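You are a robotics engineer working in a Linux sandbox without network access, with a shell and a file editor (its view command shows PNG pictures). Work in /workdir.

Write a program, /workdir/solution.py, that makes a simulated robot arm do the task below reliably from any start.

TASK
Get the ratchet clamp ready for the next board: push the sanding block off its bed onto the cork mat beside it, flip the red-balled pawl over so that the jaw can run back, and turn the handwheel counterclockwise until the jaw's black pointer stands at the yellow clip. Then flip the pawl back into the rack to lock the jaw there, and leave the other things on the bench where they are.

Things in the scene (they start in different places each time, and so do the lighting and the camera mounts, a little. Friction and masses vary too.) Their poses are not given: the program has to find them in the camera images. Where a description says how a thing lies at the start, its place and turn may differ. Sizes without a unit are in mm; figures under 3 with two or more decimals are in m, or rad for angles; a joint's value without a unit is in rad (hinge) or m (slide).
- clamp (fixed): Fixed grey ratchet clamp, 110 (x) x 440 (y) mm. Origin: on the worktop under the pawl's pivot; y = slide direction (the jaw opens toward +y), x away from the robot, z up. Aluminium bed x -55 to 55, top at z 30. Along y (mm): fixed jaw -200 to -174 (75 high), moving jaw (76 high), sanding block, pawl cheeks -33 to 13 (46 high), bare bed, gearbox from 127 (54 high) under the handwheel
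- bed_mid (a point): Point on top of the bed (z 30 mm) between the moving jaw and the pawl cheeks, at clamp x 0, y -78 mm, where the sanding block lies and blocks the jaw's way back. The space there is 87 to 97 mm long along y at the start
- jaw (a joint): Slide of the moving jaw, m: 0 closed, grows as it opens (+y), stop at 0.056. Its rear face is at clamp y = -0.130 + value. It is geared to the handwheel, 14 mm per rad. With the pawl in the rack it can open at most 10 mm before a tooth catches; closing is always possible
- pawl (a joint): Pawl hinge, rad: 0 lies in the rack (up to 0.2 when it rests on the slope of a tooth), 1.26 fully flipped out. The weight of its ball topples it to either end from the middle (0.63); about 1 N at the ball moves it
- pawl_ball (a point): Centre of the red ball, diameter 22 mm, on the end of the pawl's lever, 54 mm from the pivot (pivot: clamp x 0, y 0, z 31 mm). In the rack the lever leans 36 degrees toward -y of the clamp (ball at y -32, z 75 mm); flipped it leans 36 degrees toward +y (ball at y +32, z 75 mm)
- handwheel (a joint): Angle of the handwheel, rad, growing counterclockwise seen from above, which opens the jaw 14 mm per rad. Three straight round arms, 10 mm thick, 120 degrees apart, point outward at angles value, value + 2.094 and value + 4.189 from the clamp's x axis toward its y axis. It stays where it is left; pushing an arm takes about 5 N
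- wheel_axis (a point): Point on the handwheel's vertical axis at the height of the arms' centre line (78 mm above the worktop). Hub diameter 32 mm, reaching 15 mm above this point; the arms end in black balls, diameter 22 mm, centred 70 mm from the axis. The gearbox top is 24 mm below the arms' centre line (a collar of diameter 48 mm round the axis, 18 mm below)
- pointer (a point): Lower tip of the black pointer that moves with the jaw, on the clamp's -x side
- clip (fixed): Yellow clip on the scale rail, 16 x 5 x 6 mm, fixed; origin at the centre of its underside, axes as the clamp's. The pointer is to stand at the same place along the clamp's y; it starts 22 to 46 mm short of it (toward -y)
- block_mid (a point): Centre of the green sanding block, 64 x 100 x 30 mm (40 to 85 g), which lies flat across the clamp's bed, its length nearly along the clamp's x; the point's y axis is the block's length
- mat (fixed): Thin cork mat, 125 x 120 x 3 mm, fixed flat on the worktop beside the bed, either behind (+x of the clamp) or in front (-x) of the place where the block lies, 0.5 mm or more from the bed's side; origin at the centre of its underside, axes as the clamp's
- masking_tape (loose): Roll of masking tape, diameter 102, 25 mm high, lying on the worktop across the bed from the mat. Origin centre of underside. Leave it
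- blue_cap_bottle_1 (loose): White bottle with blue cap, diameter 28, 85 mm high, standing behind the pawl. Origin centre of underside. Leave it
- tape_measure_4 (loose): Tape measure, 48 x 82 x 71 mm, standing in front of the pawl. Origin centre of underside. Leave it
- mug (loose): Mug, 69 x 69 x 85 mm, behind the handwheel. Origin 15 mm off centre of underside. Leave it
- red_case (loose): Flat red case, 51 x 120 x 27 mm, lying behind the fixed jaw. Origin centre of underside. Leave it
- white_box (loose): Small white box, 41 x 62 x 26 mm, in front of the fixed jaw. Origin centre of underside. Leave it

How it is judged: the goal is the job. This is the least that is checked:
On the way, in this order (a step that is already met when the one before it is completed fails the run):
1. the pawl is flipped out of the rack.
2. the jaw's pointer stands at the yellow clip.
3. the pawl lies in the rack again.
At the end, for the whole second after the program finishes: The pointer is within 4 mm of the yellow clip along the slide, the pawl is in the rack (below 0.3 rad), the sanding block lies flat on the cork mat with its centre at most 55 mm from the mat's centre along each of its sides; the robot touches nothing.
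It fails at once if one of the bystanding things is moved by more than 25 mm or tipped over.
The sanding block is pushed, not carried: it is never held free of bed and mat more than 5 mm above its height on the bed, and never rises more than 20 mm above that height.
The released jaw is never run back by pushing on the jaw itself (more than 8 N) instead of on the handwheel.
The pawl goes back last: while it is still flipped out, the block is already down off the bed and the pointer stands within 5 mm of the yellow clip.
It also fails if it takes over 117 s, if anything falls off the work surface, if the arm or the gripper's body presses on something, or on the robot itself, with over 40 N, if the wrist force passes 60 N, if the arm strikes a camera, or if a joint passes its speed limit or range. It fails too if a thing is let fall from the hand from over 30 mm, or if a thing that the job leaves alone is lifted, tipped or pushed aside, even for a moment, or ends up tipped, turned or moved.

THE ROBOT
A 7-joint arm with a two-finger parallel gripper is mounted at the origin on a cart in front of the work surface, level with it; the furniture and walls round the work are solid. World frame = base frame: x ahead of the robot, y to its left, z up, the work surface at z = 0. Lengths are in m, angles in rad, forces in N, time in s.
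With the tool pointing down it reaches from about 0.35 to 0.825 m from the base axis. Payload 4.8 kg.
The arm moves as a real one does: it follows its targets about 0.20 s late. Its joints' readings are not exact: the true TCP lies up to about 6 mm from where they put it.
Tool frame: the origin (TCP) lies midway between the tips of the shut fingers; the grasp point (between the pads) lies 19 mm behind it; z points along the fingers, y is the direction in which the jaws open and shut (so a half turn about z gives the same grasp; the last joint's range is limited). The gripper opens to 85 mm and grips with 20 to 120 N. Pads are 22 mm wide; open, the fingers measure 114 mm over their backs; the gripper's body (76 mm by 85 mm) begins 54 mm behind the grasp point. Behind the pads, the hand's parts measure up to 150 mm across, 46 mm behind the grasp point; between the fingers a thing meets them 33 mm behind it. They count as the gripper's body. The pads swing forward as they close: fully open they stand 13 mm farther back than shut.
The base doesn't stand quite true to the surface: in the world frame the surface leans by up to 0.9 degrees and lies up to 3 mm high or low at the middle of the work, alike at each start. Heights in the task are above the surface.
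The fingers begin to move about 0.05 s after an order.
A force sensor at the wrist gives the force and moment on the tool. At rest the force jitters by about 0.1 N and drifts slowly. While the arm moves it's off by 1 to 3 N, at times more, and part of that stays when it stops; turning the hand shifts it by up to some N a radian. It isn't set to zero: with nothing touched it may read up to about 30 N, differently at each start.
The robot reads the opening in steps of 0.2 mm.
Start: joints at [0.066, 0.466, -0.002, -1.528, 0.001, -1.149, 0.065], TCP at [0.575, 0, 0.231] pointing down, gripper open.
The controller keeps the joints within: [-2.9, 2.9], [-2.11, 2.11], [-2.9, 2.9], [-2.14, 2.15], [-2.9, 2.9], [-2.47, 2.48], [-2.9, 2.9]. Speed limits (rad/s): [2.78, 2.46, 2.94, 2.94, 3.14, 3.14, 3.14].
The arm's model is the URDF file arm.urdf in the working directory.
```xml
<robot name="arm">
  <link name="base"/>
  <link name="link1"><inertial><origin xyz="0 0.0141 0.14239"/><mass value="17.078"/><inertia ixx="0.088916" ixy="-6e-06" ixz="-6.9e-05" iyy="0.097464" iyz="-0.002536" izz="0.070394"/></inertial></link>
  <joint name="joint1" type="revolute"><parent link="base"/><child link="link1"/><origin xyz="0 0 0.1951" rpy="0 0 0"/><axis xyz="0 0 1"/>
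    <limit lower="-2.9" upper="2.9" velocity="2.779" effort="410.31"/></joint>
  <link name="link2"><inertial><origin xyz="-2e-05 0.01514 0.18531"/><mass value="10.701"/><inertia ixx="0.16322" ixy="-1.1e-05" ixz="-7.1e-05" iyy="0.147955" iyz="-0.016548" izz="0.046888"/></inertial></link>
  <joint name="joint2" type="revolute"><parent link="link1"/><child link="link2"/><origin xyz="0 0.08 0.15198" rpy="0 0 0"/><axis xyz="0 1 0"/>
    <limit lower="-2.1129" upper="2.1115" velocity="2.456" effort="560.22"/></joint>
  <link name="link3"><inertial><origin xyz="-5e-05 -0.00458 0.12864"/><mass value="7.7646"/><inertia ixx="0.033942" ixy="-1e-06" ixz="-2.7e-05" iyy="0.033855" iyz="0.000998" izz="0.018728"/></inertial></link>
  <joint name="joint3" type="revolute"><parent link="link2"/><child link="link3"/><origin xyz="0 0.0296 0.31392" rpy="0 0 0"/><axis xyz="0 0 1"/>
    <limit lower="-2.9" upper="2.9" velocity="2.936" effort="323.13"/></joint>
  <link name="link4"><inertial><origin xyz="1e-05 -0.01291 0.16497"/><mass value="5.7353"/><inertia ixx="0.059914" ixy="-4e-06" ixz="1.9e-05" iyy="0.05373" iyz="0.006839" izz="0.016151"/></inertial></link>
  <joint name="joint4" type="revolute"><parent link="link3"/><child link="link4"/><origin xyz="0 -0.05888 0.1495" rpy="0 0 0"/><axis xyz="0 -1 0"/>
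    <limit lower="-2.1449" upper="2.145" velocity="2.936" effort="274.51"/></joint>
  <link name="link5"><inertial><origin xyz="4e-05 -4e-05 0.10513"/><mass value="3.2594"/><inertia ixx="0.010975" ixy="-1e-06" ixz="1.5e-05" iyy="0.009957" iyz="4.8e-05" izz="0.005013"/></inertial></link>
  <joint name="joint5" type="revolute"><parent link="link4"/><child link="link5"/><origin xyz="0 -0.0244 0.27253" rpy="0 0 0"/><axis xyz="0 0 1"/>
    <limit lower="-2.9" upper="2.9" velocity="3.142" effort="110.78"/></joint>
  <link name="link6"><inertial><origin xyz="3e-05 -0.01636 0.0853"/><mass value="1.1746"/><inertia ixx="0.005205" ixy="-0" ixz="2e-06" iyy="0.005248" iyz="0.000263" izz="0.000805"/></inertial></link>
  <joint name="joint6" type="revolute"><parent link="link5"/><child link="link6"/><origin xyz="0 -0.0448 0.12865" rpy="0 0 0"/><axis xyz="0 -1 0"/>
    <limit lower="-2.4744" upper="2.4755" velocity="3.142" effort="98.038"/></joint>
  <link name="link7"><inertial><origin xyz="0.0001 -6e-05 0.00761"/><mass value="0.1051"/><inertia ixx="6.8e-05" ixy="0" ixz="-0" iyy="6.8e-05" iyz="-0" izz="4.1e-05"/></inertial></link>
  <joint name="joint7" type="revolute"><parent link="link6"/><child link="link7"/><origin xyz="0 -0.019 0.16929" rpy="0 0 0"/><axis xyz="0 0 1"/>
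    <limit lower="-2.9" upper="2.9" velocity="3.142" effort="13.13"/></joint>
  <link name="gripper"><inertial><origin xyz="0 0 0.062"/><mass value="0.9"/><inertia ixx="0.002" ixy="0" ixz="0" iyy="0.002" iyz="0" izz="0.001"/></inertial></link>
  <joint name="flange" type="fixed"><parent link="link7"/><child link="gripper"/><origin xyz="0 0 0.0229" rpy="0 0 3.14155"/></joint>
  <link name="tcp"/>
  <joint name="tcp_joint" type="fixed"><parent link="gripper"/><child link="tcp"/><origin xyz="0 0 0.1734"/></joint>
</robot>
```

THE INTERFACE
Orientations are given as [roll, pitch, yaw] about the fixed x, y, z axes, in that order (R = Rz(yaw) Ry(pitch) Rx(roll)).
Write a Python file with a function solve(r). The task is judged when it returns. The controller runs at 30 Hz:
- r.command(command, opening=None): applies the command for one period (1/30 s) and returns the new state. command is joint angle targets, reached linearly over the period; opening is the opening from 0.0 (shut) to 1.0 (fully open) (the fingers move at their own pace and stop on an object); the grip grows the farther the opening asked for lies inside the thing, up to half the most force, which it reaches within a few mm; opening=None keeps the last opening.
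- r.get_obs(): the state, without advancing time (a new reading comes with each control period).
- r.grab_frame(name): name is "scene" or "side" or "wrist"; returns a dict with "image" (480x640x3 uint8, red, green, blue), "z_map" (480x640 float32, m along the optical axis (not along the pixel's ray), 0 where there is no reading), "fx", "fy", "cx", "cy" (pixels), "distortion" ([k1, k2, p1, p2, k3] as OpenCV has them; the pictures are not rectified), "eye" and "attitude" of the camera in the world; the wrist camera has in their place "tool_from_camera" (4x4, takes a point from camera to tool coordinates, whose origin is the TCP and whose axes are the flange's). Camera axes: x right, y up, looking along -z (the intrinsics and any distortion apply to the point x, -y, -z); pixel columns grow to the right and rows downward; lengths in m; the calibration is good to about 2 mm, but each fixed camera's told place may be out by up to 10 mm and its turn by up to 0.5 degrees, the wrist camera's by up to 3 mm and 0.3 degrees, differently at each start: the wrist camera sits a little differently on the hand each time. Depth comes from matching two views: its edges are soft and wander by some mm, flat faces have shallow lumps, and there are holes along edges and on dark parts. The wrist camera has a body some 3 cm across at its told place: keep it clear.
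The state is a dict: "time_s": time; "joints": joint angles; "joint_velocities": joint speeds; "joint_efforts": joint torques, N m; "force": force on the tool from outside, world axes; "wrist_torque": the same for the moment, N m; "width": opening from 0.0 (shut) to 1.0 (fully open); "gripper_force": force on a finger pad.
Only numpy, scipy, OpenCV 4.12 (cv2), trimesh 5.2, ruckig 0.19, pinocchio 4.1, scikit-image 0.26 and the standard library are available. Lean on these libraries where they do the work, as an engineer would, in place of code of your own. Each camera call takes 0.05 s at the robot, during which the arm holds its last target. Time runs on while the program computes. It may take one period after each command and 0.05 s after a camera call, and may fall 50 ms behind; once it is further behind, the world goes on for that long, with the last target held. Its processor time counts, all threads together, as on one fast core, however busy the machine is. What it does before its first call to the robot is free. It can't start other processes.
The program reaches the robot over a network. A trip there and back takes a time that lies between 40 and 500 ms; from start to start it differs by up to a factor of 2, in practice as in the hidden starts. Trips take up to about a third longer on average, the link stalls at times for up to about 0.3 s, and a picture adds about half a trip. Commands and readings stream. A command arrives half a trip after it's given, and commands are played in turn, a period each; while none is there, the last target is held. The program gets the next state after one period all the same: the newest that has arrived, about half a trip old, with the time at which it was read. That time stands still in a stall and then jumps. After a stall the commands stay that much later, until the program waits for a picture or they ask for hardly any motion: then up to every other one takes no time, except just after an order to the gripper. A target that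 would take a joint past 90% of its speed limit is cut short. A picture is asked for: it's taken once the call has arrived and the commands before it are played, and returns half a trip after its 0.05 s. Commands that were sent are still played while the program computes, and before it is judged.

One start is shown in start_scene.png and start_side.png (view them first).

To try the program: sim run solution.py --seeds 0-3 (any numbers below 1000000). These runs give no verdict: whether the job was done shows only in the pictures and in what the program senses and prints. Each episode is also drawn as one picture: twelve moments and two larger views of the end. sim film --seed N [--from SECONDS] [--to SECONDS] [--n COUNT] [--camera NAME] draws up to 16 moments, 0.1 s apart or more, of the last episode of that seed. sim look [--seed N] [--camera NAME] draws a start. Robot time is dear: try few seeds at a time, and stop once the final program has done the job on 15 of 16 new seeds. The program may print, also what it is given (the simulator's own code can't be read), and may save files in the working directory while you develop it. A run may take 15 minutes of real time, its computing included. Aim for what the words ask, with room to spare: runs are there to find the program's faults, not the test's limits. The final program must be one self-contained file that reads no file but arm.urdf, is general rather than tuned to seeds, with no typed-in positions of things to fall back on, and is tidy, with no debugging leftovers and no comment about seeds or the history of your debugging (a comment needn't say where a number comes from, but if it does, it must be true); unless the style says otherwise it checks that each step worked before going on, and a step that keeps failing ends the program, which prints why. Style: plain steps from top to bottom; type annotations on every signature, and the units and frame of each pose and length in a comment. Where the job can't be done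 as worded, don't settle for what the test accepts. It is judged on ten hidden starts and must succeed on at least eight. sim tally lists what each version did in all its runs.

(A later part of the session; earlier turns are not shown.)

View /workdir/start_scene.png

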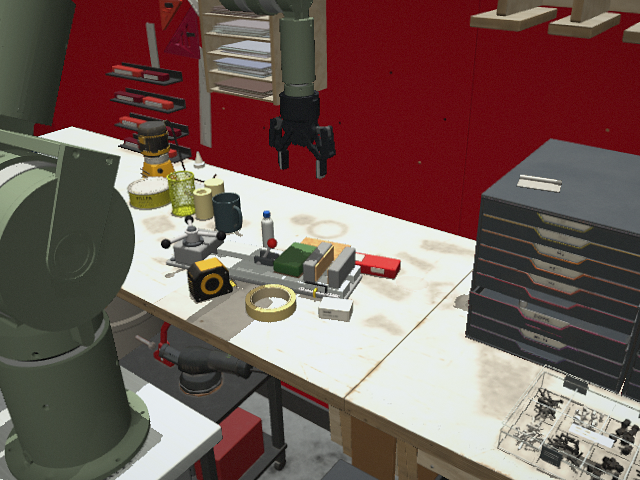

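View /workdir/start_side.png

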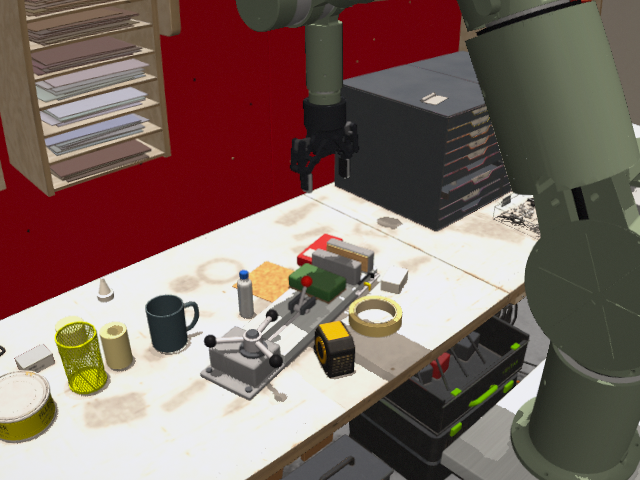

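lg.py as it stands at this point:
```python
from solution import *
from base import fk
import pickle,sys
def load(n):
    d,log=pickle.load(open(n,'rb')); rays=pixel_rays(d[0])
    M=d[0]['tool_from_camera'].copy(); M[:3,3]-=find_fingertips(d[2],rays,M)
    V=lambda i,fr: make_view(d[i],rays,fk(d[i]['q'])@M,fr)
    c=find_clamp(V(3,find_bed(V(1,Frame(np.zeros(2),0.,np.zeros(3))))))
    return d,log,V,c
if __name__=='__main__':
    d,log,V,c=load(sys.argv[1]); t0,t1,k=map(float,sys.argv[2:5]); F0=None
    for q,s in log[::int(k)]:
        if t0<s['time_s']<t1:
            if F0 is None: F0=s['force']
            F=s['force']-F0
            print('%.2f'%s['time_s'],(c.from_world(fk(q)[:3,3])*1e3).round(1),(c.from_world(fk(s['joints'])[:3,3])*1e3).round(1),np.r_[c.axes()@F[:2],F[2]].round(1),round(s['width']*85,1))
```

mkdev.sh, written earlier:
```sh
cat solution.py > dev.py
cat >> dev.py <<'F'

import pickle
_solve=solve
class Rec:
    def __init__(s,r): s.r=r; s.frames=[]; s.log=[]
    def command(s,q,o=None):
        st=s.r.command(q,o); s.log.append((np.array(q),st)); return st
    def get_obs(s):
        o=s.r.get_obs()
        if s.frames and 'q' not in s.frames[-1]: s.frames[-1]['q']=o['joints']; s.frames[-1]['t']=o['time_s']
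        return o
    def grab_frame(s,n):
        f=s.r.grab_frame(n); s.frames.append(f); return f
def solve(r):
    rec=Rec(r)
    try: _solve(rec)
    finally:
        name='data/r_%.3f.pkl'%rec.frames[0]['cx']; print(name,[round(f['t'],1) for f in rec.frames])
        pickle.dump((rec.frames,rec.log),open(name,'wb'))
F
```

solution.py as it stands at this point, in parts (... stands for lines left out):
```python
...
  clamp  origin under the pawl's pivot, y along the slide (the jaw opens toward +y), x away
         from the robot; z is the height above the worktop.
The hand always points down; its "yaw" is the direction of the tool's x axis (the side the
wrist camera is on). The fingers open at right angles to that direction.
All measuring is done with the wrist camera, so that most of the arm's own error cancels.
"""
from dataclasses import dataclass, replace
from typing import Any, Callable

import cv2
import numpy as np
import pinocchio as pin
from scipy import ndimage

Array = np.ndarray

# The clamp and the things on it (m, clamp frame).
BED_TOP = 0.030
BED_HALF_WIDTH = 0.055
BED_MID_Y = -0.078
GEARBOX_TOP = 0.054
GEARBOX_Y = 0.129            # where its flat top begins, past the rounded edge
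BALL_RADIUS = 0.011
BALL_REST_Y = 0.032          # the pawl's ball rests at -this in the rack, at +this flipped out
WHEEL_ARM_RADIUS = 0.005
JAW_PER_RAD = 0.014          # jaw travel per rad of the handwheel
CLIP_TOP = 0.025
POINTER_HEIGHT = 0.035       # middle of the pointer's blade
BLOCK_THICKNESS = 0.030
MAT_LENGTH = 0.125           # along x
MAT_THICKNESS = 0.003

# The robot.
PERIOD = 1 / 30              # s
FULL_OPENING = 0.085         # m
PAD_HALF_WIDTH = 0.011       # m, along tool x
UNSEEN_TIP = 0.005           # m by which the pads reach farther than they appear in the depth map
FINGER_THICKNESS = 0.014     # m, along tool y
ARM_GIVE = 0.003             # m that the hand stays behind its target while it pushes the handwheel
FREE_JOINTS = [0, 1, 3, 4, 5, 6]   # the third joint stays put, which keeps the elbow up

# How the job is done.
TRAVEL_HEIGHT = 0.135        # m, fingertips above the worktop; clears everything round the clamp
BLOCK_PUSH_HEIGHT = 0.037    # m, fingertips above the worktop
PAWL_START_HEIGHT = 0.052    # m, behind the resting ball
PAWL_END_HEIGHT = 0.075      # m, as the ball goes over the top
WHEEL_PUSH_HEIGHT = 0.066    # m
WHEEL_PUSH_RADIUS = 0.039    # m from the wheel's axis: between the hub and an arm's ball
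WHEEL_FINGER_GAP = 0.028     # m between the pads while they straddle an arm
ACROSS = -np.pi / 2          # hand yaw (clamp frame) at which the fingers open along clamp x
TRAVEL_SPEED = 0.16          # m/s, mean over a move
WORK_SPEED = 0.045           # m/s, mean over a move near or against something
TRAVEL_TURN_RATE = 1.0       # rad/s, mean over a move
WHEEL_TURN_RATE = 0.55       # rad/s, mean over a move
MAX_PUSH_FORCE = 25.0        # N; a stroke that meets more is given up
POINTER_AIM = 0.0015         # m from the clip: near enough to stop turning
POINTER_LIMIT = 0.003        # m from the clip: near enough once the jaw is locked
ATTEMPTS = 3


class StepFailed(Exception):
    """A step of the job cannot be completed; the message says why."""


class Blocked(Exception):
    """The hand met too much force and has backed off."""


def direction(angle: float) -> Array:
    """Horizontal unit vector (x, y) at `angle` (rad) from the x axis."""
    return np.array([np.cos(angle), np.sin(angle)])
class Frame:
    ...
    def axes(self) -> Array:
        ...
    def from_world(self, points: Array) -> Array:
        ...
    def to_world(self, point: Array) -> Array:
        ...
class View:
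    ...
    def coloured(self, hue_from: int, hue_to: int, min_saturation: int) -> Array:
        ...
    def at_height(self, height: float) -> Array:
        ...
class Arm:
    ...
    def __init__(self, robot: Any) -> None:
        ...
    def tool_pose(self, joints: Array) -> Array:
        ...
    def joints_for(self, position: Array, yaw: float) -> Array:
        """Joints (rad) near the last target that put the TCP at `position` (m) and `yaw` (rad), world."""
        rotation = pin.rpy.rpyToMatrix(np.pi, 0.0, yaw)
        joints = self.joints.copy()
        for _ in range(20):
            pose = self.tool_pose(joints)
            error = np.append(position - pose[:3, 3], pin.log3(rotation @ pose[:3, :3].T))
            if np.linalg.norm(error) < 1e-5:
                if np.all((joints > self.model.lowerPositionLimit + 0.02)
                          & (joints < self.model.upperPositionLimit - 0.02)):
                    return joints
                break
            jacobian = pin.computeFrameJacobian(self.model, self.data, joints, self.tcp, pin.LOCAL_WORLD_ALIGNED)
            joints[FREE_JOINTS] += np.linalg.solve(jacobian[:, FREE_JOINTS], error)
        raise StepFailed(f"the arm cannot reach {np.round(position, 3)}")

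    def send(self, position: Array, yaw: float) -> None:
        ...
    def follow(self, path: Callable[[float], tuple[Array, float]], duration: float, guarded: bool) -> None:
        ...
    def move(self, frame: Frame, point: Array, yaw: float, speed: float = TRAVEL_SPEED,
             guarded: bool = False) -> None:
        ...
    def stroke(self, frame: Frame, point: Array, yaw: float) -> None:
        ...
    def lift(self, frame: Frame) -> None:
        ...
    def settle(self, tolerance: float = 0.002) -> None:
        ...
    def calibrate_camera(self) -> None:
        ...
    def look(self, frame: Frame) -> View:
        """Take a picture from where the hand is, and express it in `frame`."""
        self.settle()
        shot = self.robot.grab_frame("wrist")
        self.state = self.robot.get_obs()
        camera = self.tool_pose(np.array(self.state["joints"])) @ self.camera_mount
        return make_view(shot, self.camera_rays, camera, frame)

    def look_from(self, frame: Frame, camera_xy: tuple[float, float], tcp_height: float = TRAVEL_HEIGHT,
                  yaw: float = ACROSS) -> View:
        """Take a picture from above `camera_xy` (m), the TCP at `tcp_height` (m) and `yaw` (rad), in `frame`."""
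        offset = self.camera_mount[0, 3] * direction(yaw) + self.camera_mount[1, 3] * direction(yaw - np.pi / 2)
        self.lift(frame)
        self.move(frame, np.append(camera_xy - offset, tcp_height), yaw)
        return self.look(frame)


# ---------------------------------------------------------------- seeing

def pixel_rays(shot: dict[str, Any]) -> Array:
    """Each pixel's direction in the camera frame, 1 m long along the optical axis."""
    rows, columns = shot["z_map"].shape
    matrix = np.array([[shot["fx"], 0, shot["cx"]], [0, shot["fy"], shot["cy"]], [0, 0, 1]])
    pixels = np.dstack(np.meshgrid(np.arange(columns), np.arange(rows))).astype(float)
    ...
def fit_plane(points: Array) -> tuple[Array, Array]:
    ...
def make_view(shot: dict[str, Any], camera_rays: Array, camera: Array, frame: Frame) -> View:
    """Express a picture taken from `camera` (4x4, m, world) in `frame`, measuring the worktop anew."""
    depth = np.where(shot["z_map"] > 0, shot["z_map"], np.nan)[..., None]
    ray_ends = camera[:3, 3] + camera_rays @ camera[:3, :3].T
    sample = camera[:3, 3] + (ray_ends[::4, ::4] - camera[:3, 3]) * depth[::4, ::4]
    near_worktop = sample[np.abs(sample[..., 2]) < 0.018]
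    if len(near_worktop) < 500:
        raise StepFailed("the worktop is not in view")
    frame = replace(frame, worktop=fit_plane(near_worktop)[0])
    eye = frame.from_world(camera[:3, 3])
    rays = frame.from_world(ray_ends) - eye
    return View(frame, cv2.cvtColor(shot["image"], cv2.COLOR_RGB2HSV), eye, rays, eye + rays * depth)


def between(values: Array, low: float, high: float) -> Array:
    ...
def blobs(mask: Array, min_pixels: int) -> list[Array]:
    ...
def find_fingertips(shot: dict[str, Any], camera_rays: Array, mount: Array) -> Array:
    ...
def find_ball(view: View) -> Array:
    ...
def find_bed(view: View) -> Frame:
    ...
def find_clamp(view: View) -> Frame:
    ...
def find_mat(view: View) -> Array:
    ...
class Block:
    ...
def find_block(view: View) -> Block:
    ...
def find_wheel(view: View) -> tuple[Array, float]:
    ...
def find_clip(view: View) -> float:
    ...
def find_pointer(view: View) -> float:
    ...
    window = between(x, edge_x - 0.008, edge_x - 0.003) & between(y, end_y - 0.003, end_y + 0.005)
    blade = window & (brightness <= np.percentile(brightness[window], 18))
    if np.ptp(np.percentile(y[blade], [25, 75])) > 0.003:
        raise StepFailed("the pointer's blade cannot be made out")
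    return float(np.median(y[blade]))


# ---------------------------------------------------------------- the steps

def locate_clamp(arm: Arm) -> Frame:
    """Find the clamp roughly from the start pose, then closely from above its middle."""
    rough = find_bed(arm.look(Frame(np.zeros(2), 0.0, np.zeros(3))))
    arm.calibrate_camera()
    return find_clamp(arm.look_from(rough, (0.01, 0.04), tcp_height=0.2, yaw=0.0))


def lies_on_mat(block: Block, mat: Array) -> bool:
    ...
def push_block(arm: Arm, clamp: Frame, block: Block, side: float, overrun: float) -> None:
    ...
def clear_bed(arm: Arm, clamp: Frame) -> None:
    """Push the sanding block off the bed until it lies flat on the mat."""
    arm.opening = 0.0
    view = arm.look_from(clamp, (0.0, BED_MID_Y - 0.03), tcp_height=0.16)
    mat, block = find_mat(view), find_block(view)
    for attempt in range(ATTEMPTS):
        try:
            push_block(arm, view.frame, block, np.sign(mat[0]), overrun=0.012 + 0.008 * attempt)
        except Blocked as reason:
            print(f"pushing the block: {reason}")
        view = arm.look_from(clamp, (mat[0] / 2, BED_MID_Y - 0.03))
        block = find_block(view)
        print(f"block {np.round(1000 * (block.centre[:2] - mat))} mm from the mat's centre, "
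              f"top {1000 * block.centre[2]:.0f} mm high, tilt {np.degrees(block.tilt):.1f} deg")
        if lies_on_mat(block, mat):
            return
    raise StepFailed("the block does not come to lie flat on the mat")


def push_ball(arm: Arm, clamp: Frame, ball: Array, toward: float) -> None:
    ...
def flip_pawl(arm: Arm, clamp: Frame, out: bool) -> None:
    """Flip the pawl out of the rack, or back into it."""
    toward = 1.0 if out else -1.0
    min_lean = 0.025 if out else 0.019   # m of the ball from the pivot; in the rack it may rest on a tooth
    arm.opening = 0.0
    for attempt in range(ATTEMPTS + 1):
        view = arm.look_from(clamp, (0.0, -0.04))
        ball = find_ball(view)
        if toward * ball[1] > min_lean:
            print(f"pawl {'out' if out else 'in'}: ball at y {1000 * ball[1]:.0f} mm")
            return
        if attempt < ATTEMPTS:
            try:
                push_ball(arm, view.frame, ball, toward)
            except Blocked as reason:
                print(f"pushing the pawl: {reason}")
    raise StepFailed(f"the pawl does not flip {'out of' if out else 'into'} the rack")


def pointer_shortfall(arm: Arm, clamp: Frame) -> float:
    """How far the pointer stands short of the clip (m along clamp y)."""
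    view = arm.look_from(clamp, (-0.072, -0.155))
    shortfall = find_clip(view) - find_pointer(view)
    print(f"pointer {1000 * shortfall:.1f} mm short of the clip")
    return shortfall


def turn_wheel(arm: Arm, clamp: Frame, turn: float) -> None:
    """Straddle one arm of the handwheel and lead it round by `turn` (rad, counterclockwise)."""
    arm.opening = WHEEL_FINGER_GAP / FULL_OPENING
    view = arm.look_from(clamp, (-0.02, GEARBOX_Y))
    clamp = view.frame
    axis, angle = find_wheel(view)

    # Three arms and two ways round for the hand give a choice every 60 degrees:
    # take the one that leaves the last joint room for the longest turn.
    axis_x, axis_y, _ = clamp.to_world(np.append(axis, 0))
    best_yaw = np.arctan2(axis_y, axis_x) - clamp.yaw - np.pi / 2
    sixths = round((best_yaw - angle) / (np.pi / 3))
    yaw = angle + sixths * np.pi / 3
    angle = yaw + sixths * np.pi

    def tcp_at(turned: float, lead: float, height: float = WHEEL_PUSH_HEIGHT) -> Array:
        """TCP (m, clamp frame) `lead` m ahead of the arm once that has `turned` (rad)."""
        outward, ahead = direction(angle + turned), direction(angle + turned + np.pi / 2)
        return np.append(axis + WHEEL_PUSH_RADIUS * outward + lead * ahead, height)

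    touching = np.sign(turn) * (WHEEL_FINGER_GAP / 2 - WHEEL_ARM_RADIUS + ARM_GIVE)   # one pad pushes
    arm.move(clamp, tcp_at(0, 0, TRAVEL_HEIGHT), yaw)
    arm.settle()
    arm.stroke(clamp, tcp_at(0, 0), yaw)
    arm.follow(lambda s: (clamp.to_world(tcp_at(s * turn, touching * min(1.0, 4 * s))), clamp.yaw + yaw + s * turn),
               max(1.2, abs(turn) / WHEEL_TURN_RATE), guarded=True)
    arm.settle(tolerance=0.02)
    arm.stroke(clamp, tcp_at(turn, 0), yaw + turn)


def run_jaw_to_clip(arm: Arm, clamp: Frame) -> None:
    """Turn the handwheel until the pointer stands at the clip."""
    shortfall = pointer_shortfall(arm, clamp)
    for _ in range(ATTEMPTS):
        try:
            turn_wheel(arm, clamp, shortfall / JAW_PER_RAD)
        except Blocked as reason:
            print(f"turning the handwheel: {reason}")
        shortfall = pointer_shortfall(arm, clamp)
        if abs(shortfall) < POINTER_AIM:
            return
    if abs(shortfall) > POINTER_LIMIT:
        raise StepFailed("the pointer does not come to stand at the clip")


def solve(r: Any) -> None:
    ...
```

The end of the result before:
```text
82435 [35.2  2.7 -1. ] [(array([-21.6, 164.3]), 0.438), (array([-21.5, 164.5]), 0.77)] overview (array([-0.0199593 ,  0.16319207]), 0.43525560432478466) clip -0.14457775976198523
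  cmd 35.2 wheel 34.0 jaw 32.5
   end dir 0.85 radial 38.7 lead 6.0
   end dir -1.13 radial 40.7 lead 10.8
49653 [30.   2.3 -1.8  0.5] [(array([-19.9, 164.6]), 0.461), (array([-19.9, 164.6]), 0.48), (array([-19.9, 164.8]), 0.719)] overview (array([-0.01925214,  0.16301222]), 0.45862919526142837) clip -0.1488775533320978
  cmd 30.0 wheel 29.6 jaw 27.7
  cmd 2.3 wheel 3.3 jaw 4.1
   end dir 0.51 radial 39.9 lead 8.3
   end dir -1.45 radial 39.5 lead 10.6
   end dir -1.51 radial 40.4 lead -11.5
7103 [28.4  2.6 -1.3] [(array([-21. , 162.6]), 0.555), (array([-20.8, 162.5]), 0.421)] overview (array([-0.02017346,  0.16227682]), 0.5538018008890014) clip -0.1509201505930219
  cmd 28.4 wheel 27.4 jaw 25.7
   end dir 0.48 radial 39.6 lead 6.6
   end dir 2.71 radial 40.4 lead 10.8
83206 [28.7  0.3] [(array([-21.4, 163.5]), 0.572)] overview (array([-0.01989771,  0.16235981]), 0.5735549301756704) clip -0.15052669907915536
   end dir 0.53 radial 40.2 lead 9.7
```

```bash
cd /workdir; python - <<'E'
s=open('solution.py').read()
def rep(a,b):
    global s
    assert s.count(a)==1,a
    s=s.replace(a,b)
rep("ARM_GIVE = 0.003             # m that the hand stays behind its target while it pushes the handwheel\n","")
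rep(" + ARM_GIVE)   # one pad pushes",")   # lead with one pad on the arm")
rep("MAX_PUSH_FORCE =","""LOST_SHARE = 0.08            # of the jaw's travel, lost as the arm and the gear give under load ...
MAX_LOST_TRAVEL = 0.0024     # ... up to this many m
MAX_PUSH_FORCE =""")
rep('''        try:
            turn_wheel(arm, clamp, shortfall / JAW_PER_RAD)''','''        travel = shortfall + np.clip(LOST_SHARE * shortfall, -MAX_LOST_TRAVEL, MAX_LOST_TRAVEL)
        try:
            turn_wheel(arm, clamp, travel / JAW_PER_RAD)''')
rep("from typing import Any, Callable\n","from typing import Any, Callable, TypeVar\n")
rep("Array = np.ndarray\n","Array = np.ndarray\nFound = TypeVar(\"Found\")\n")
rep('''class Blocked(''','''class NotSeen(StepFailed):
    """Something cannot be made out in a picture."""


class Blocked(''')
a=s.index("# ---------------------------------------------------------------- seeing"); b=s.index("# ---------------------------------------------------------------- the steps")
s=s[:a]+s[a:b].replace("raise StepFailed","raise NotSeen")+s[b:]
a=s.index("    def look_from("); b=s.index("# ---------------------------------------------------------------- seeing")
s=s[:a]+'''    def observe(self, find: Callable[[View], Found], frame: Frame, camera_xy: tuple[float, float],
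                tcp_height: float = TRAVEL_HEIGHT, yaw: float = ACROSS) -> tuple[Found, Frame]:
        """Apply `find` to a picture from above `camera_xy` (m), the TCP at `tcp_height` (m) and `yaw` (rad).

        All are in `frame`. If nothing is made out, it looks again from a little aside.
        Returns what was found, and `frame` with the worktop as measured there.
        """
        offset = self.camera_mount[0, 3] * direction(yaw) + self.camera_mount[1, 3] * direction(yaw - np.pi / 2)
        self.lift(frame)
        for shift in VIEW_SHIFTS:
            self.move(frame, np.append(camera_xy - offset, tcp_height) + shift, yaw)
            try:
                view = self.look(frame)
                return find(view), view.frame
            except NotSeen as reason:
                print(f"looking: {reason}")
        raise StepFailed(f"{len(VIEW_SHIFTS)} pictures in a row did not show what is needed")


'''+s[b:]
rep("ATTEMPTS = 3\n","ATTEMPTS = 3\nVIEW_SHIFTS = [(0, 0, 0), (-0.01, 0.012, 0.01), (0.005, -0.012, 0.03)]   # m, viewpoints tried in turn\n")
rep('''    rough = find_bed(arm.look(Frame(np.zeros(2), 0.0, np.zeros(3))))
    arm.calibrate_camera()
    return find_clamp(arm.look_from(rough, (0.01, 0.04), tcp_height=0.2, yaw=0.0))
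''','''    world = Frame(np.zeros(2), 0.0, np.zeros(3))
    camera = arm.tool_pose(arm.joints) @ arm.camera_mount
    rough, _ = arm.observe(find_bed, world, tuple(camera[:2, 3]), arm.position[2], arm.yaw)
    arm.calibrate_camera()
    return arm.observe(find_clamp, rough, (0.01, 0.04), tcp_height=0.2, yaw=0.0)[0]
''')
rep('''    view = arm.look_from(clamp, (0.0, BED_MID_Y - 0.03), tcp_height=0.16)
    mat, block = find_mat(view), find_block(view)
''','''    (mat, block), clamp = arm.observe(lambda view: (find_mat(view), find_block(view)),
                                      clamp, (0.0, BED_MID_Y - 0.03), tcp_height=0.16)
''')
rep("push_block(arm, view.frame,","push_block(arm, clamp,")
rep('''        view = arm.look_from(clamp, (mat[0] / 2, BED_MID_Y - 0.03))
        block = find_block(view)
''','''        block, clamp = arm.observe(find_block, clamp, (mat[0] / 2, BED_MID_Y - 0.03))
''')
rep('''        view = arm.look_from(clamp, (0.0, -0.04))
        ball = find_ball(view)
''','''        ball, clamp = arm.observe(find_ball, clamp, (0.0, -0.04))
''')
rep("push_ball(arm, view.frame,","push_ball(arm, clamp,")
rep('''    view = arm.look_from(clamp, (-0.072, -0.155))
    shortfall = find_clip(view) - find_pointer(view)
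''','''    shortfall, _ = arm.observe(lambda view: find_clip(view) - find_pointer(view), clamp, (-0.072, -0.155))
''')
rep('''    view = arm.look_from(clamp, (-0.02, GEARBOX_Y))
    clamp = view.frame
    axis, angle = find_wheel(view)
''','''    (axis, angle), clamp = arm.observe(find_wheel, clamp, (-0.02, GEARBOX_Y))
''')
rep("GEARBOX_Y = 0.129            # where its flat top begins, past the rounded edge","GEARBOX_Y = 0.129            # where its flat top is seen to begin")
open('solution.py','w').write(s)
E
sh mkdev.sh; sim run dev.py --seeds 7-10
```

```text
seed 7: ran (64.38 s, 0.6 s of it while the program computed)
  peaks (forces smoothed over 0.04 s; joint_speed as a share of its limit): {'wrist_N': 7.85, 'joint_speed': 0.4}
  printed:
    block [-11.   4.] mm from the mat's centre, top 30 mm high, tilt 0.1 deg
    pawl out: ball at y 30 mm
    pointer 34.0 mm short of the clip
    pointer 1.2 mm short of the clip
    pawl in: ball at y -33 mm
    pointer 0.5 mm short of the clip
    done: the block is on the mat and the jaw is locked at the clip
    data/r_76629.pkl [0.3, 1.3, 2.7, 4.6, 7.4, 18.3, 20.2, 30.2, 32.1, 35.0, 48.7, 51.0, 61.0, 62.9]
seed 8: ran (62.18 s, 0.68 s of it while the program computed)
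  peaks (forces smoothed over 0.04 s; joint_speed as a share of its limit): {'wrist_N': 7.97, 'joint_speed': 0.4}
  printed:
    block [12.  9.] mm from the mat's centre, top 30 mm high, tilt 0.1 deg
    pawl out: ball at y 31 mm
    pointer 28.8 mm short of the clip
    pointer 0.5 mm short of the clip
    pawl in: ball at y -25 mm
    pointer 1.0 mm short of the clip
    done: the block is on the mat and the jaw is locked at the clip
    data/r_53854.pkl [0.3, 1.3, 2.7, 4.7, 7.5, 17.8, 19.7, 29.4, 31.2, 34.0, 46.7, 49.0, 58.7, 60.6]
seed 9: ran (62.86 s, 0.75 s of it while the program computed)
  peaks (forces smoothed over 0.04 s; joint_speed as a share of its limit): {'wrist_N': 8.09, 'joint_speed': 0.43}
  printed:
    block [ 12. -10.] mm from the mat's centre, top 30 mm high, tilt 0.1 deg
    pawl out: ball at y 31 mm
    pointer 37.5 mm short of the clip
    pointer 0.5 mm short of the clip
    pawl in: ball at y -33 mm
    pointer 0.1 mm short of the clip
    done: the block is on the mat and the jaw is locked at the clip
    data/r_75343.pkl [0.3, 1.4, 2.7, 4.3, 7.1, 17.5, 19.5, 29.0, 30.8, 33.6, 48.1, 50.0, 59.3, 61.3]
seed 10: ran (63.82 s, 0.83 s of it while the program computed)
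  peaks (forces smoothed over 0.04 s; joint_speed as a share of its limit): {'wrist_N': 7.3, 'joint_speed': 0.4}
  printed:
    block [-9. -2.] mm from the mat's centre, top 30 mm high, tilt 0.1 deg
    pawl out: ball at y 30 mm
    pointer 25.5 mm short of the clip
    looking: the pointer's blade cannot be made out
    pointer -0.1 mm short of the clip
    pawl in: ball at y -34 mm
    pointer -0.6 mm short of the clip
    done: the block is on the mat and the jaw is locked at the clip
    data/r_92268.pkl [0.2, 1.4, 2.7, 4.3, 7.3, 18.4, 20.3, 30.4, 32.4, 35.3, 46.9, 48.5, 50.6, 60.3, 62.3]
seed 7 drawn, picture: /workdir/pics/film_18_7.png
seed 8 drawn, picture: /workdir/pics/film_18_8.png
seed 9 drawn, picture: /workdir/pics/film_18_9.png
seed 10 drawn, picture: /workdir/pics/film_18_10.png
4 run
```

```bash
cd /workdir; python - <<'E'
from lg import *
import glob
d,log,V,c=load('data/r_92268.pkl'); ims=[]
for i in (8,10,11,14):
    view=V(i,c)
    x, y = np.moveaxis(view.at_height(POINTER_HEIGHT), -1, 0)
    brightness = view.hsv[..., 2].astype(float)
    region = between(x, -0.075, -0.045) & between(y, -0.2, -0.112)
    raised = ~(view.points[..., 2] < BED_TOP + 0.002)
    dark = brightness < 0.75 * np.percentile(brightness[region], 70)
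    bar = min(blobs(ndimage.binary_opening(region & raised & dark, np.ones((3, 3))), 100), key=lambda blob: np.percentile(x[blob], 10))
    edge_x = np.percentile(x[bar], 10); end_y = y[bar & (x < edge_x + 0.002)].min()
    window = between(x, edge_x - 0.008, edge_x - 0.003) & between(y, end_y - 0.003, end_y + 0.005)
    blade = window & (brightness <= np.percentile(brightness[window], 18))
    im=d[i]['image'][...,::-1].copy(); im2=im.copy(); im2[bar]=(0,0,255); im2[window]=(255,0,0); im2[blade]=(0,255,0)
    ims.append(np.vstack([cv2.resize(x[60:200,270:350],None,fx=5,fy=5,interpolation=0) for x in (im,im2)]))
cv2.imwrite('m.png',np.hstack(ims))
for n in sorted(glob.glob('data/r_*')):
    d,log,V,c=load(n); T=np.array([s['time_s'] for q,s in log]); F=np.array([s['force'] for q,s in log]); P=np.array([c.from_world(fk(s['joints'])[:3,3]) for q,s in log]); out=[]
    for a,b in zip(d[4:],d[5:]):
        m=(T>a['t'])&(T<b['t'])&(P[:,2]<.1)
        if m.any(): out.append('F%.1f z%.1f'%(np.linalg.norm(F[m]-F[m][0],axis=1).max(),P[m,2].min()*1e3))
    print(n,out, 'q7',np.round([min(q[6] for q,s in log),max(q[6] for q,s in log)],2),'q4',round(min(q[3] for q,s in log),2))
E
sim film --seed 9 --from 12.6 --to 15 --n 12 --camera scene
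```

View /workdir/m.png

```text
data/r_49653.pkl ['F1.7 z36.7', 'F2.1 z47.2', 'F8.4 z61.8', 'F12.5 z62.4', 'F14.5 z60.9', 'F2.1 z46.9'] q7 [-0.24  1.9 ] q4 -1.94
data/r_53854.pkl ['F1.6 z36.2', 'F1.8 z46.0', 'F10.3 z61.6', 'F2.1 z46.5'] q7 [-0.26  1.99] q4 -1.85
data/r_7103.pkl ['F1.5 z37.8', 'F1.6 z47.8', 'F9.4 z62.4', 'F11.8 z60.8', 'F1.5 z47.7'] q7 [0.06 2.21] q4 -1.95
data/r_75343.pkl ['F1.8 z36.4', 'F1.5 z46.2', 'F9.6 z63.0', 'F1.9 z46.1'] q7 [-1.04  1.74] q4 -1.67
data/r_76629.pkl ['F1.6 z36.7', 'F1.6 z46.9', 'F8.0 z62.2', 'F1.6 z47.1'] q7 [-0.66  2.06] q4 -1.97
data/r_82435.pkl ['F1.9 z36.6', 'F2.3 z46.4', 'F9.4 z61.6', 'F12.8 z62.1', 'F2.6 z46.0'] q7 [-0.36  2.1 ] q4 -1.84
data/r_83206.pkl ['F2.1 z36.7', 'F2.1 z46.2', 'F8.4 z61.8', 'F1.8 z45.9'] q7 [-0.03  2.11] q4 -1.85
data/r_92268.pkl ['F1.5 z37.0', 'F1.5 z46.7', 'F8.5 z62.1', 'F1.8 z46.2'] q7 [-0.    2.05] q4 -1.8
picture: /workdir/pics/part_2_9.png
```

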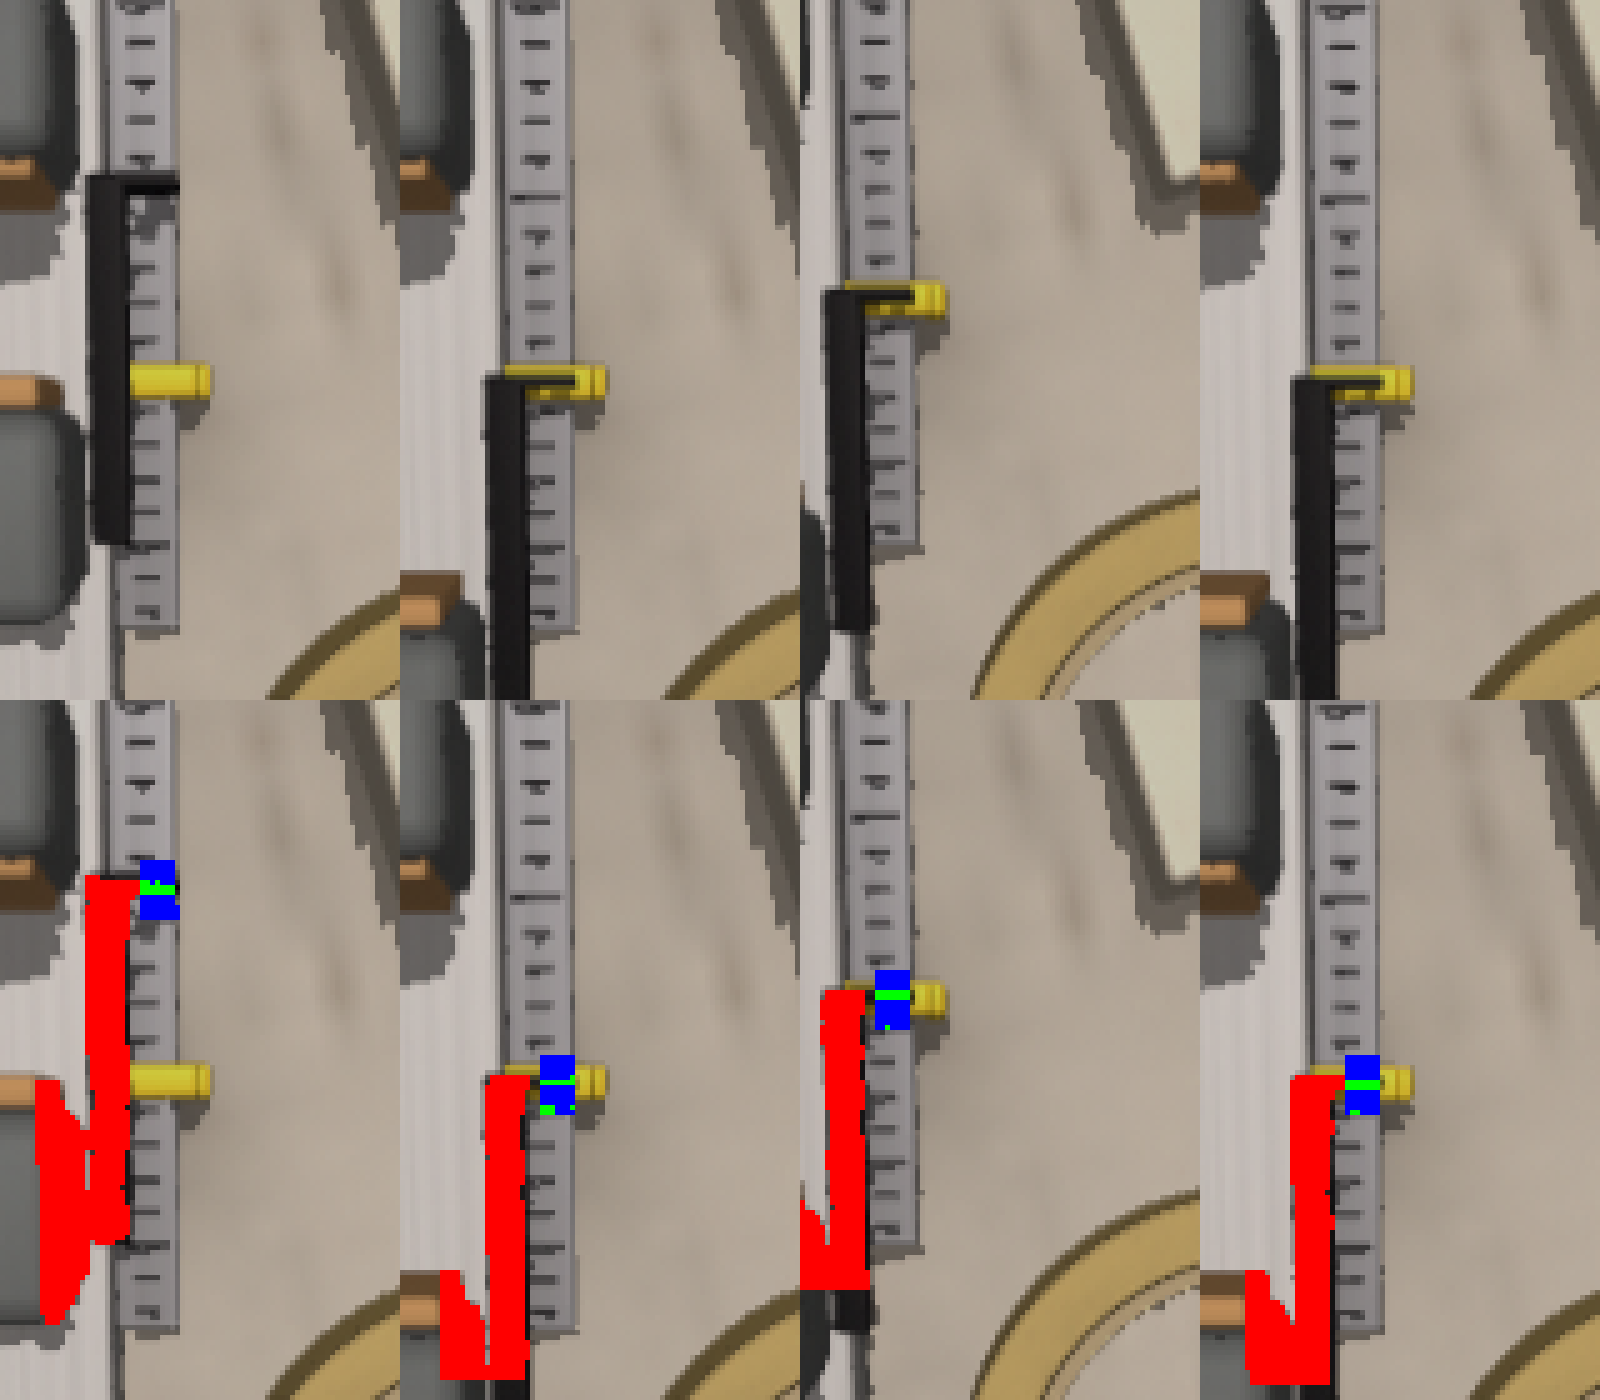

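```bash
cd /workdir; python - <<'E'
s=open('solution.py').read()
def rep(a,b):
    global s
    assert s.count(a)==1,a
    s=s.replace(a,b)
rep("between(y, end_y - 0.003, end_y + 0.005)","between(y, end_y - 0.002, end_y + 0.0035)")
rep("np.percentile(brightness[window], 18))\n    if np.ptp(np.percentile(y[blade], [25, 75])) > 0.003:","np.percentile(brightness[window], 15))\n    if dark[blade].mean() < 0.5:")
rep("WHEEL_PUSH_HEIGHT = 0.066 ","WHEEL_PUSH_HEIGHT = 0.068 ")
open('solution.py','w').write(s)
E
python - <<'E'
from lg import *
import glob
for n in sorted(glob.glob('data/r_*')):
  d,log,V,c=load(n); o=[]
  for i in range(8,len(d)):
    p=c.from_world(fk(d[i]['q'])[:3,3])
    if p[0]<-.04 and p[1]<-.05: v=V(i,c); o.append(round(1e3*(find_clip(v)-find_pointer(v)),1))
  print(n,o)
E
cat solution.py | sed -n '1,215p'
```

View /workdir/pics/part_2_9.png

```text
data/r_49653.pkl [29.7, 2.0, -1.8, 0.5, 0.8]
data/r_53854.pkl [28.8, 0.5, 0.4]
data/r_7103.pkl [28.4, 2.0, -1.3, -1.5]
data/r_75343.pkl [36.9, 1.1, 0.8]
data/r_76629.pkl [34.0, 1.2, 1.1]
data/r_82435.pkl [34.6, 2.0, -1.6, -1.3]
data/r_83206.pkl [28.0, 1.0, 0.9]
data/r_92268.pkl [25.5, 0.1, -0.2, 0.0]
"""Get the ratchet clamp ready: block onto the mat, pawl out, jaw to the clip, pawl back in.

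Units are m, rad, N and s throughout. Frames:
  world  the robot's base frame.
  clamp  origin under the pawl's pivot, y along the slide (the jaw opens toward +y), x away
         from the robot; z is the height above the worktop.
The hand always points down; its "yaw" is the direction of the tool's x axis (the side the
wrist camera is on). The fingers open at right angles to that direction.
All measuring is done with the wrist camera, so that most of the arm's own error cancels.
"""
from dataclasses import dataclass, replace
from typing import Any, Callable, TypeVar

import cv2
import numpy as np
import pinocchio as pin
from scipy import ndimage

Array = np.ndarray
Found = TypeVar("Found")

# The clamp and the things on it (m, clamp frame).
BED_TOP = 0.030
BED_HALF_WIDTH = 0.055
BED_MID_Y = -0.078
GEARBOX_TOP = 0.054
GEARBOX_Y = 0.129            # where its flat top is seen to begin
BALL_RADIUS = 0.011
BALL_REST_Y = 0.032          # the pawl's ball rests at -this in the rack, at +this flipped out
WHEEL_ARM_RADIUS = 0.005
JAW_PER_RAD = 0.014          # jaw travel per rad of the handwheel
CLIP_TOP = 0.025
POINTER_HEIGHT = 0.035       # middle of the pointer's blade
BLOCK_THICKNESS = 0.030
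MAT_LENGTH = 0.125           # along x
MAT_THICKNESS = 0.003

# The robot.
PERIOD = 1 / 30              # s
FULL_OPENING = 0.085         # m
PAD_HALF_WIDTH = 0.011       # m, along tool x
UNSEEN_TIP = 0.005           # m by which the pads reach farther than they appear in the depth map
FINGER_THICKNESS = 0.014     # m, along tool y
FREE_JOINTS = [0, 1, 3, 4, 5, 6]   # the third joint stays put, which keeps the elbow up

# How the job is done.
TRAVEL_HEIGHT = 0.135        # m, fingertips above the worktop; clears everything round the clamp
BLOCK_PUSH_HEIGHT = 0.037    # m, fingertips above the worktop
PAWL_START_HEIGHT = 0.052    # m, behind the resting ball
PAWL_END_HEIGHT = 0.075      # m, as the ball goes over the top
WHEEL_PUSH_HEIGHT = 0.068    # m
WHEEL_PUSH_RADIUS = 0.039    # m from the wheel's axis: between the hub and an arm's ball
WHEEL_FINGER_GAP = 0.028     # m between the pads while they straddle an arm
ACROSS = -np.pi / 2          # hand yaw (clamp frame) at which the fingers open along clamp x
TRAVEL_SPEED = 0.16          # m/s, mean over a move
WORK_SPEED = 0.045           # m/s, mean over a move near or against something
TRAVEL_TURN_RATE = 1.0       # rad/s, mean over a move
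WHEEL_TURN_RATE = 0.55       # rad/s, mean over a move
LOST_SHARE = 0.08            # of the jaw's travel, lost as the arm and the gear give under load ...
MAX_LOST_TRAVEL = 0.0024     # ... up to this many m
MAX_PUSH_FORCE = 25.0        # N; a stroke that meets more is given up
POINTER_AIM = 0.0015         # m from the clip: near enough to stop turning
POINTER_LIMIT = 0.003        # m from the clip: near enough once the jaw is locked
ATTEMPTS = 3
VIEW_SHIFTS = [(0, 0, 0), (-0.01, 0.012, 0.01), (0.005, -0.012, 0.03)]   # m, viewpoints tried in turn


class StepFailed(Exception):
    """A step of the job cannot be completed; the message says why."""


class NotSeen(StepFailed):
    """Something cannot be made out in a picture."""


class Blocked(Exception):
    """The hand met too much force and has backed off."""


def direction(angle: float) -> Array:
    """Horizontal unit vector (x, y) at `angle` (rad) from the x axis."""
    return np.array([np.cos(angle), np.sin(angle)])


@dataclass(frozen=True)
class Frame:
    """A frame lying on the worktop."""
    origin: Array   # (x, y), m, world
    yaw: float      # rad, world
    worktop: Array  # (a, b, c): the worktop is at world z = a x + b y + c, m

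    def axes(self) -> Array:
        """This frame's x and y axes as the rows of a 2x2 matrix, world."""
        return np.array([direction(self.yaw), direction(self.yaw + np.pi / 2)])

    def from_world(self, points: Array) -> Array:
        """Points (..., 3), m: world -> this frame."""
        height = points[..., 2] - points[..., :2] @ self.worktop[:2] - self.worktop[2]
        return np.concatenate([(points[..., :2] - self.origin) @ self.axes().T, height[..., None]], axis=-1)

    def to_world(self, point: Array) -> Array:
        """One point (3,), m: this frame -> world."""
        xy = self.origin + np.asarray(point[:2]) @ self.axes()
        return np.append(xy, point[2] + xy @ self.worktop[:2] + self.worktop[2])


@dataclass(frozen=True)
class View:
    """A wrist camera picture. Everything in it is given in `frame`, in m."""
    frame: Frame    # with the worktop as this picture shows it
    hsv: Array      # (rows, columns, 3), OpenCV's 8-bit hue, saturation and value
    eye: Array      # (3,), the camera's place
    rays: Array     # (rows, columns, 3), each pixel's direction, 1 m long along the optical axis
    points: Array   # (rows, columns, 3), NaN where there is no depth

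    def coloured(self, hue_from: int, hue_to: int, min_saturation: int) -> Array:
        """Mask of the pixels whose hue lies in a range, which may wrap round through red."""
        hue, saturation, value = np.moveaxis(self.hsv.astype(int), -1, 0)
        in_range = (hue - hue_from) % 180 <= (hue_to - hue_from) % 180
        return in_range & (saturation >= min_saturation) & (value >= 20)

    def at_height(self, height: float) -> Array:
        """(x, y) at which each pixel's ray reaches `height` (m). Sharper than the depth map."""
        return self.eye[:2] + self.rays[..., :2] * (height - self.eye[2]) / self.rays[..., 2:]


# ---------------------------------------------------------------- the robot

class Arm:
    """Moves the downward-pointing hand and takes pictures with the camera on it."""

    def __init__(self, robot: Any) -> None:
        self.robot = robot
        self.model = pin.buildModelFromUrdf("arm.urdf")
        self.data = self.model.createData()
        self.tcp = self.model.getFrameId("tcp")
        self.state = robot.get_obs()
        self.joints = np.array(self.state["joints"])          # last target, rad
        start = self.tool_pose(self.joints)
        self.position = start[:3, 3]                          # last TCP target, m, world
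        self.yaw = float(np.arctan2(start[1, 0], start[0, 0]))  # last yaw target, rad, world
        self.opening = 1.0                                    # share of FULL_OPENING
        shot = robot.grab_frame("wrist")
        self.camera_rays = pixel_rays(shot)
        self.camera_mount = np.array(shot["tool_from_camera"])  # 4x4, m, camera -> tool

    def tool_pose(self, joints: Array) -> Array:
        """4x4 pose of the tool (m, world) at `joints` (rad)."""
        pin.framesForwardKinematics(self.model, self.data, joints)
        return self.data.oMf[self.tcp].homogeneous.copy()

    def joints_for(self, position: Array, yaw: float) -> Array:
        """Joints (rad) near the last target that put the TCP at `position` (m) and `yaw` (rad), world."""
        rotation = pin.rpy.rpyToMatrix(np.pi, 0.0, yaw)
        joints = self.joints.copy()
        for _ in range(20):
            pose = self.tool_pose(joints)
            error = np.append(position - pose[:3, 3], pin.log3(rotation @ pose[:3, :3].T))
            if np.linalg.norm(error) < 1e-5:
                if np.all((joints > self.model.lowerPositionLimit + 0.02)
                          & (joints < self.model.upperPositionLimit - 0.02)):
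                    return joints
                break
            jacobian = pin.computeFrameJacobian(self.model, self.data, joints, self.tcp, pin.LOCAL_WORLD_ALIGNED)
            joints[FREE_JOINTS] += np.linalg.solve(jacobian[:, FREE_JOINTS], error)
        raise StepFailed(f"the arm cannot reach {np.round(position, 3)}")

    def send(self, position: Array, yaw: float) -> None:
        """Command a TCP position (m) and yaw (rad), world, for one period."""
        self.joints = self.joints_for(position, yaw)
        self.position, self.yaw = position, yaw
        self.state = self.robot.command(self.joints, self.opening)

    def follow(self, path: Callable[[float], tuple[Array, float]], duration: float, guarded: bool) -> None:
        """Run smoothly along path(0..1) -> (position in m, yaw in rad), world, in `duration` s.

        A guarded move that meets too much force retraces its last second and raises Blocked.
        """
        force_before = np.array(self.state["force"])
        sent = []
        for t in np.linspace(0, 1, int(duration / PERIOD) + 2)[1:]:
            sent.append(path(t * t * (3 - 2 * t)))
            self.send(*sent[-1])
            force = np.linalg.norm(self.state["force"] - force_before)
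            if guarded and force > MAX_PUSH_FORCE:
                for target in sent[::-1][:30]:
                    self.send(*target)
                raise Blocked(f"the hand met {force:.0f} N")

    def move(self, frame: Frame, point: Array, yaw: float, speed: float = TRAVEL_SPEED,
             guarded: bool = False) -> None:
        """Move the TCP in a straight line to `point` (m) and `yaw` (rad) in `frame`, at `speed` m/s."""
        start, start_yaw = self.position, self.yaw
        shift, turn = frame.to_world(point) - start, frame.yaw + yaw - start_yaw
        duration = max(0.6, np.linalg.norm(shift) / speed, abs(turn) / TRAVEL_TURN_RATE)
        self.follow(lambda s: (start + s * shift, start_yaw + s * turn), duration, guarded)

    def stroke(self, frame: Frame, point: Array, yaw: float) -> None:
        """A slow, guarded move to `point` (m) and `yaw` (rad) in `frame`."""
        self.move(frame, point, yaw, WORK_SPEED, guarded=True)

    def lift(self, frame: Frame) -> None:
        """Rise straight up to the travel height, if the hand is below it."""
        x, y, height = frame.from_world(self.position)
        if height < TRAVEL_HEIGHT - 0.005:
            self.move(frame, np.array([x, y, TRAVEL_HEIGHT]), self.yaw - frame.yaw, TRAVEL_SPEED / 2)

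    def settle(self, tolerance: float = 0.002) -> None:
        """Hold the target until the fingers are there and the joints rest within `tolerance` (rad); 2 s at most."""
        for _ in range(int(2 / PERIOD)):
            self.state = self.robot.command(self.joints, self.opening)
            if (np.abs(self.state["joints"] - self.joints).max() < tolerance
                    and np.abs(self.state["joint_velocities"]).max() < 0.012
                    and abs(self.state["width"] - self.opening) < 0.04):
                return
```

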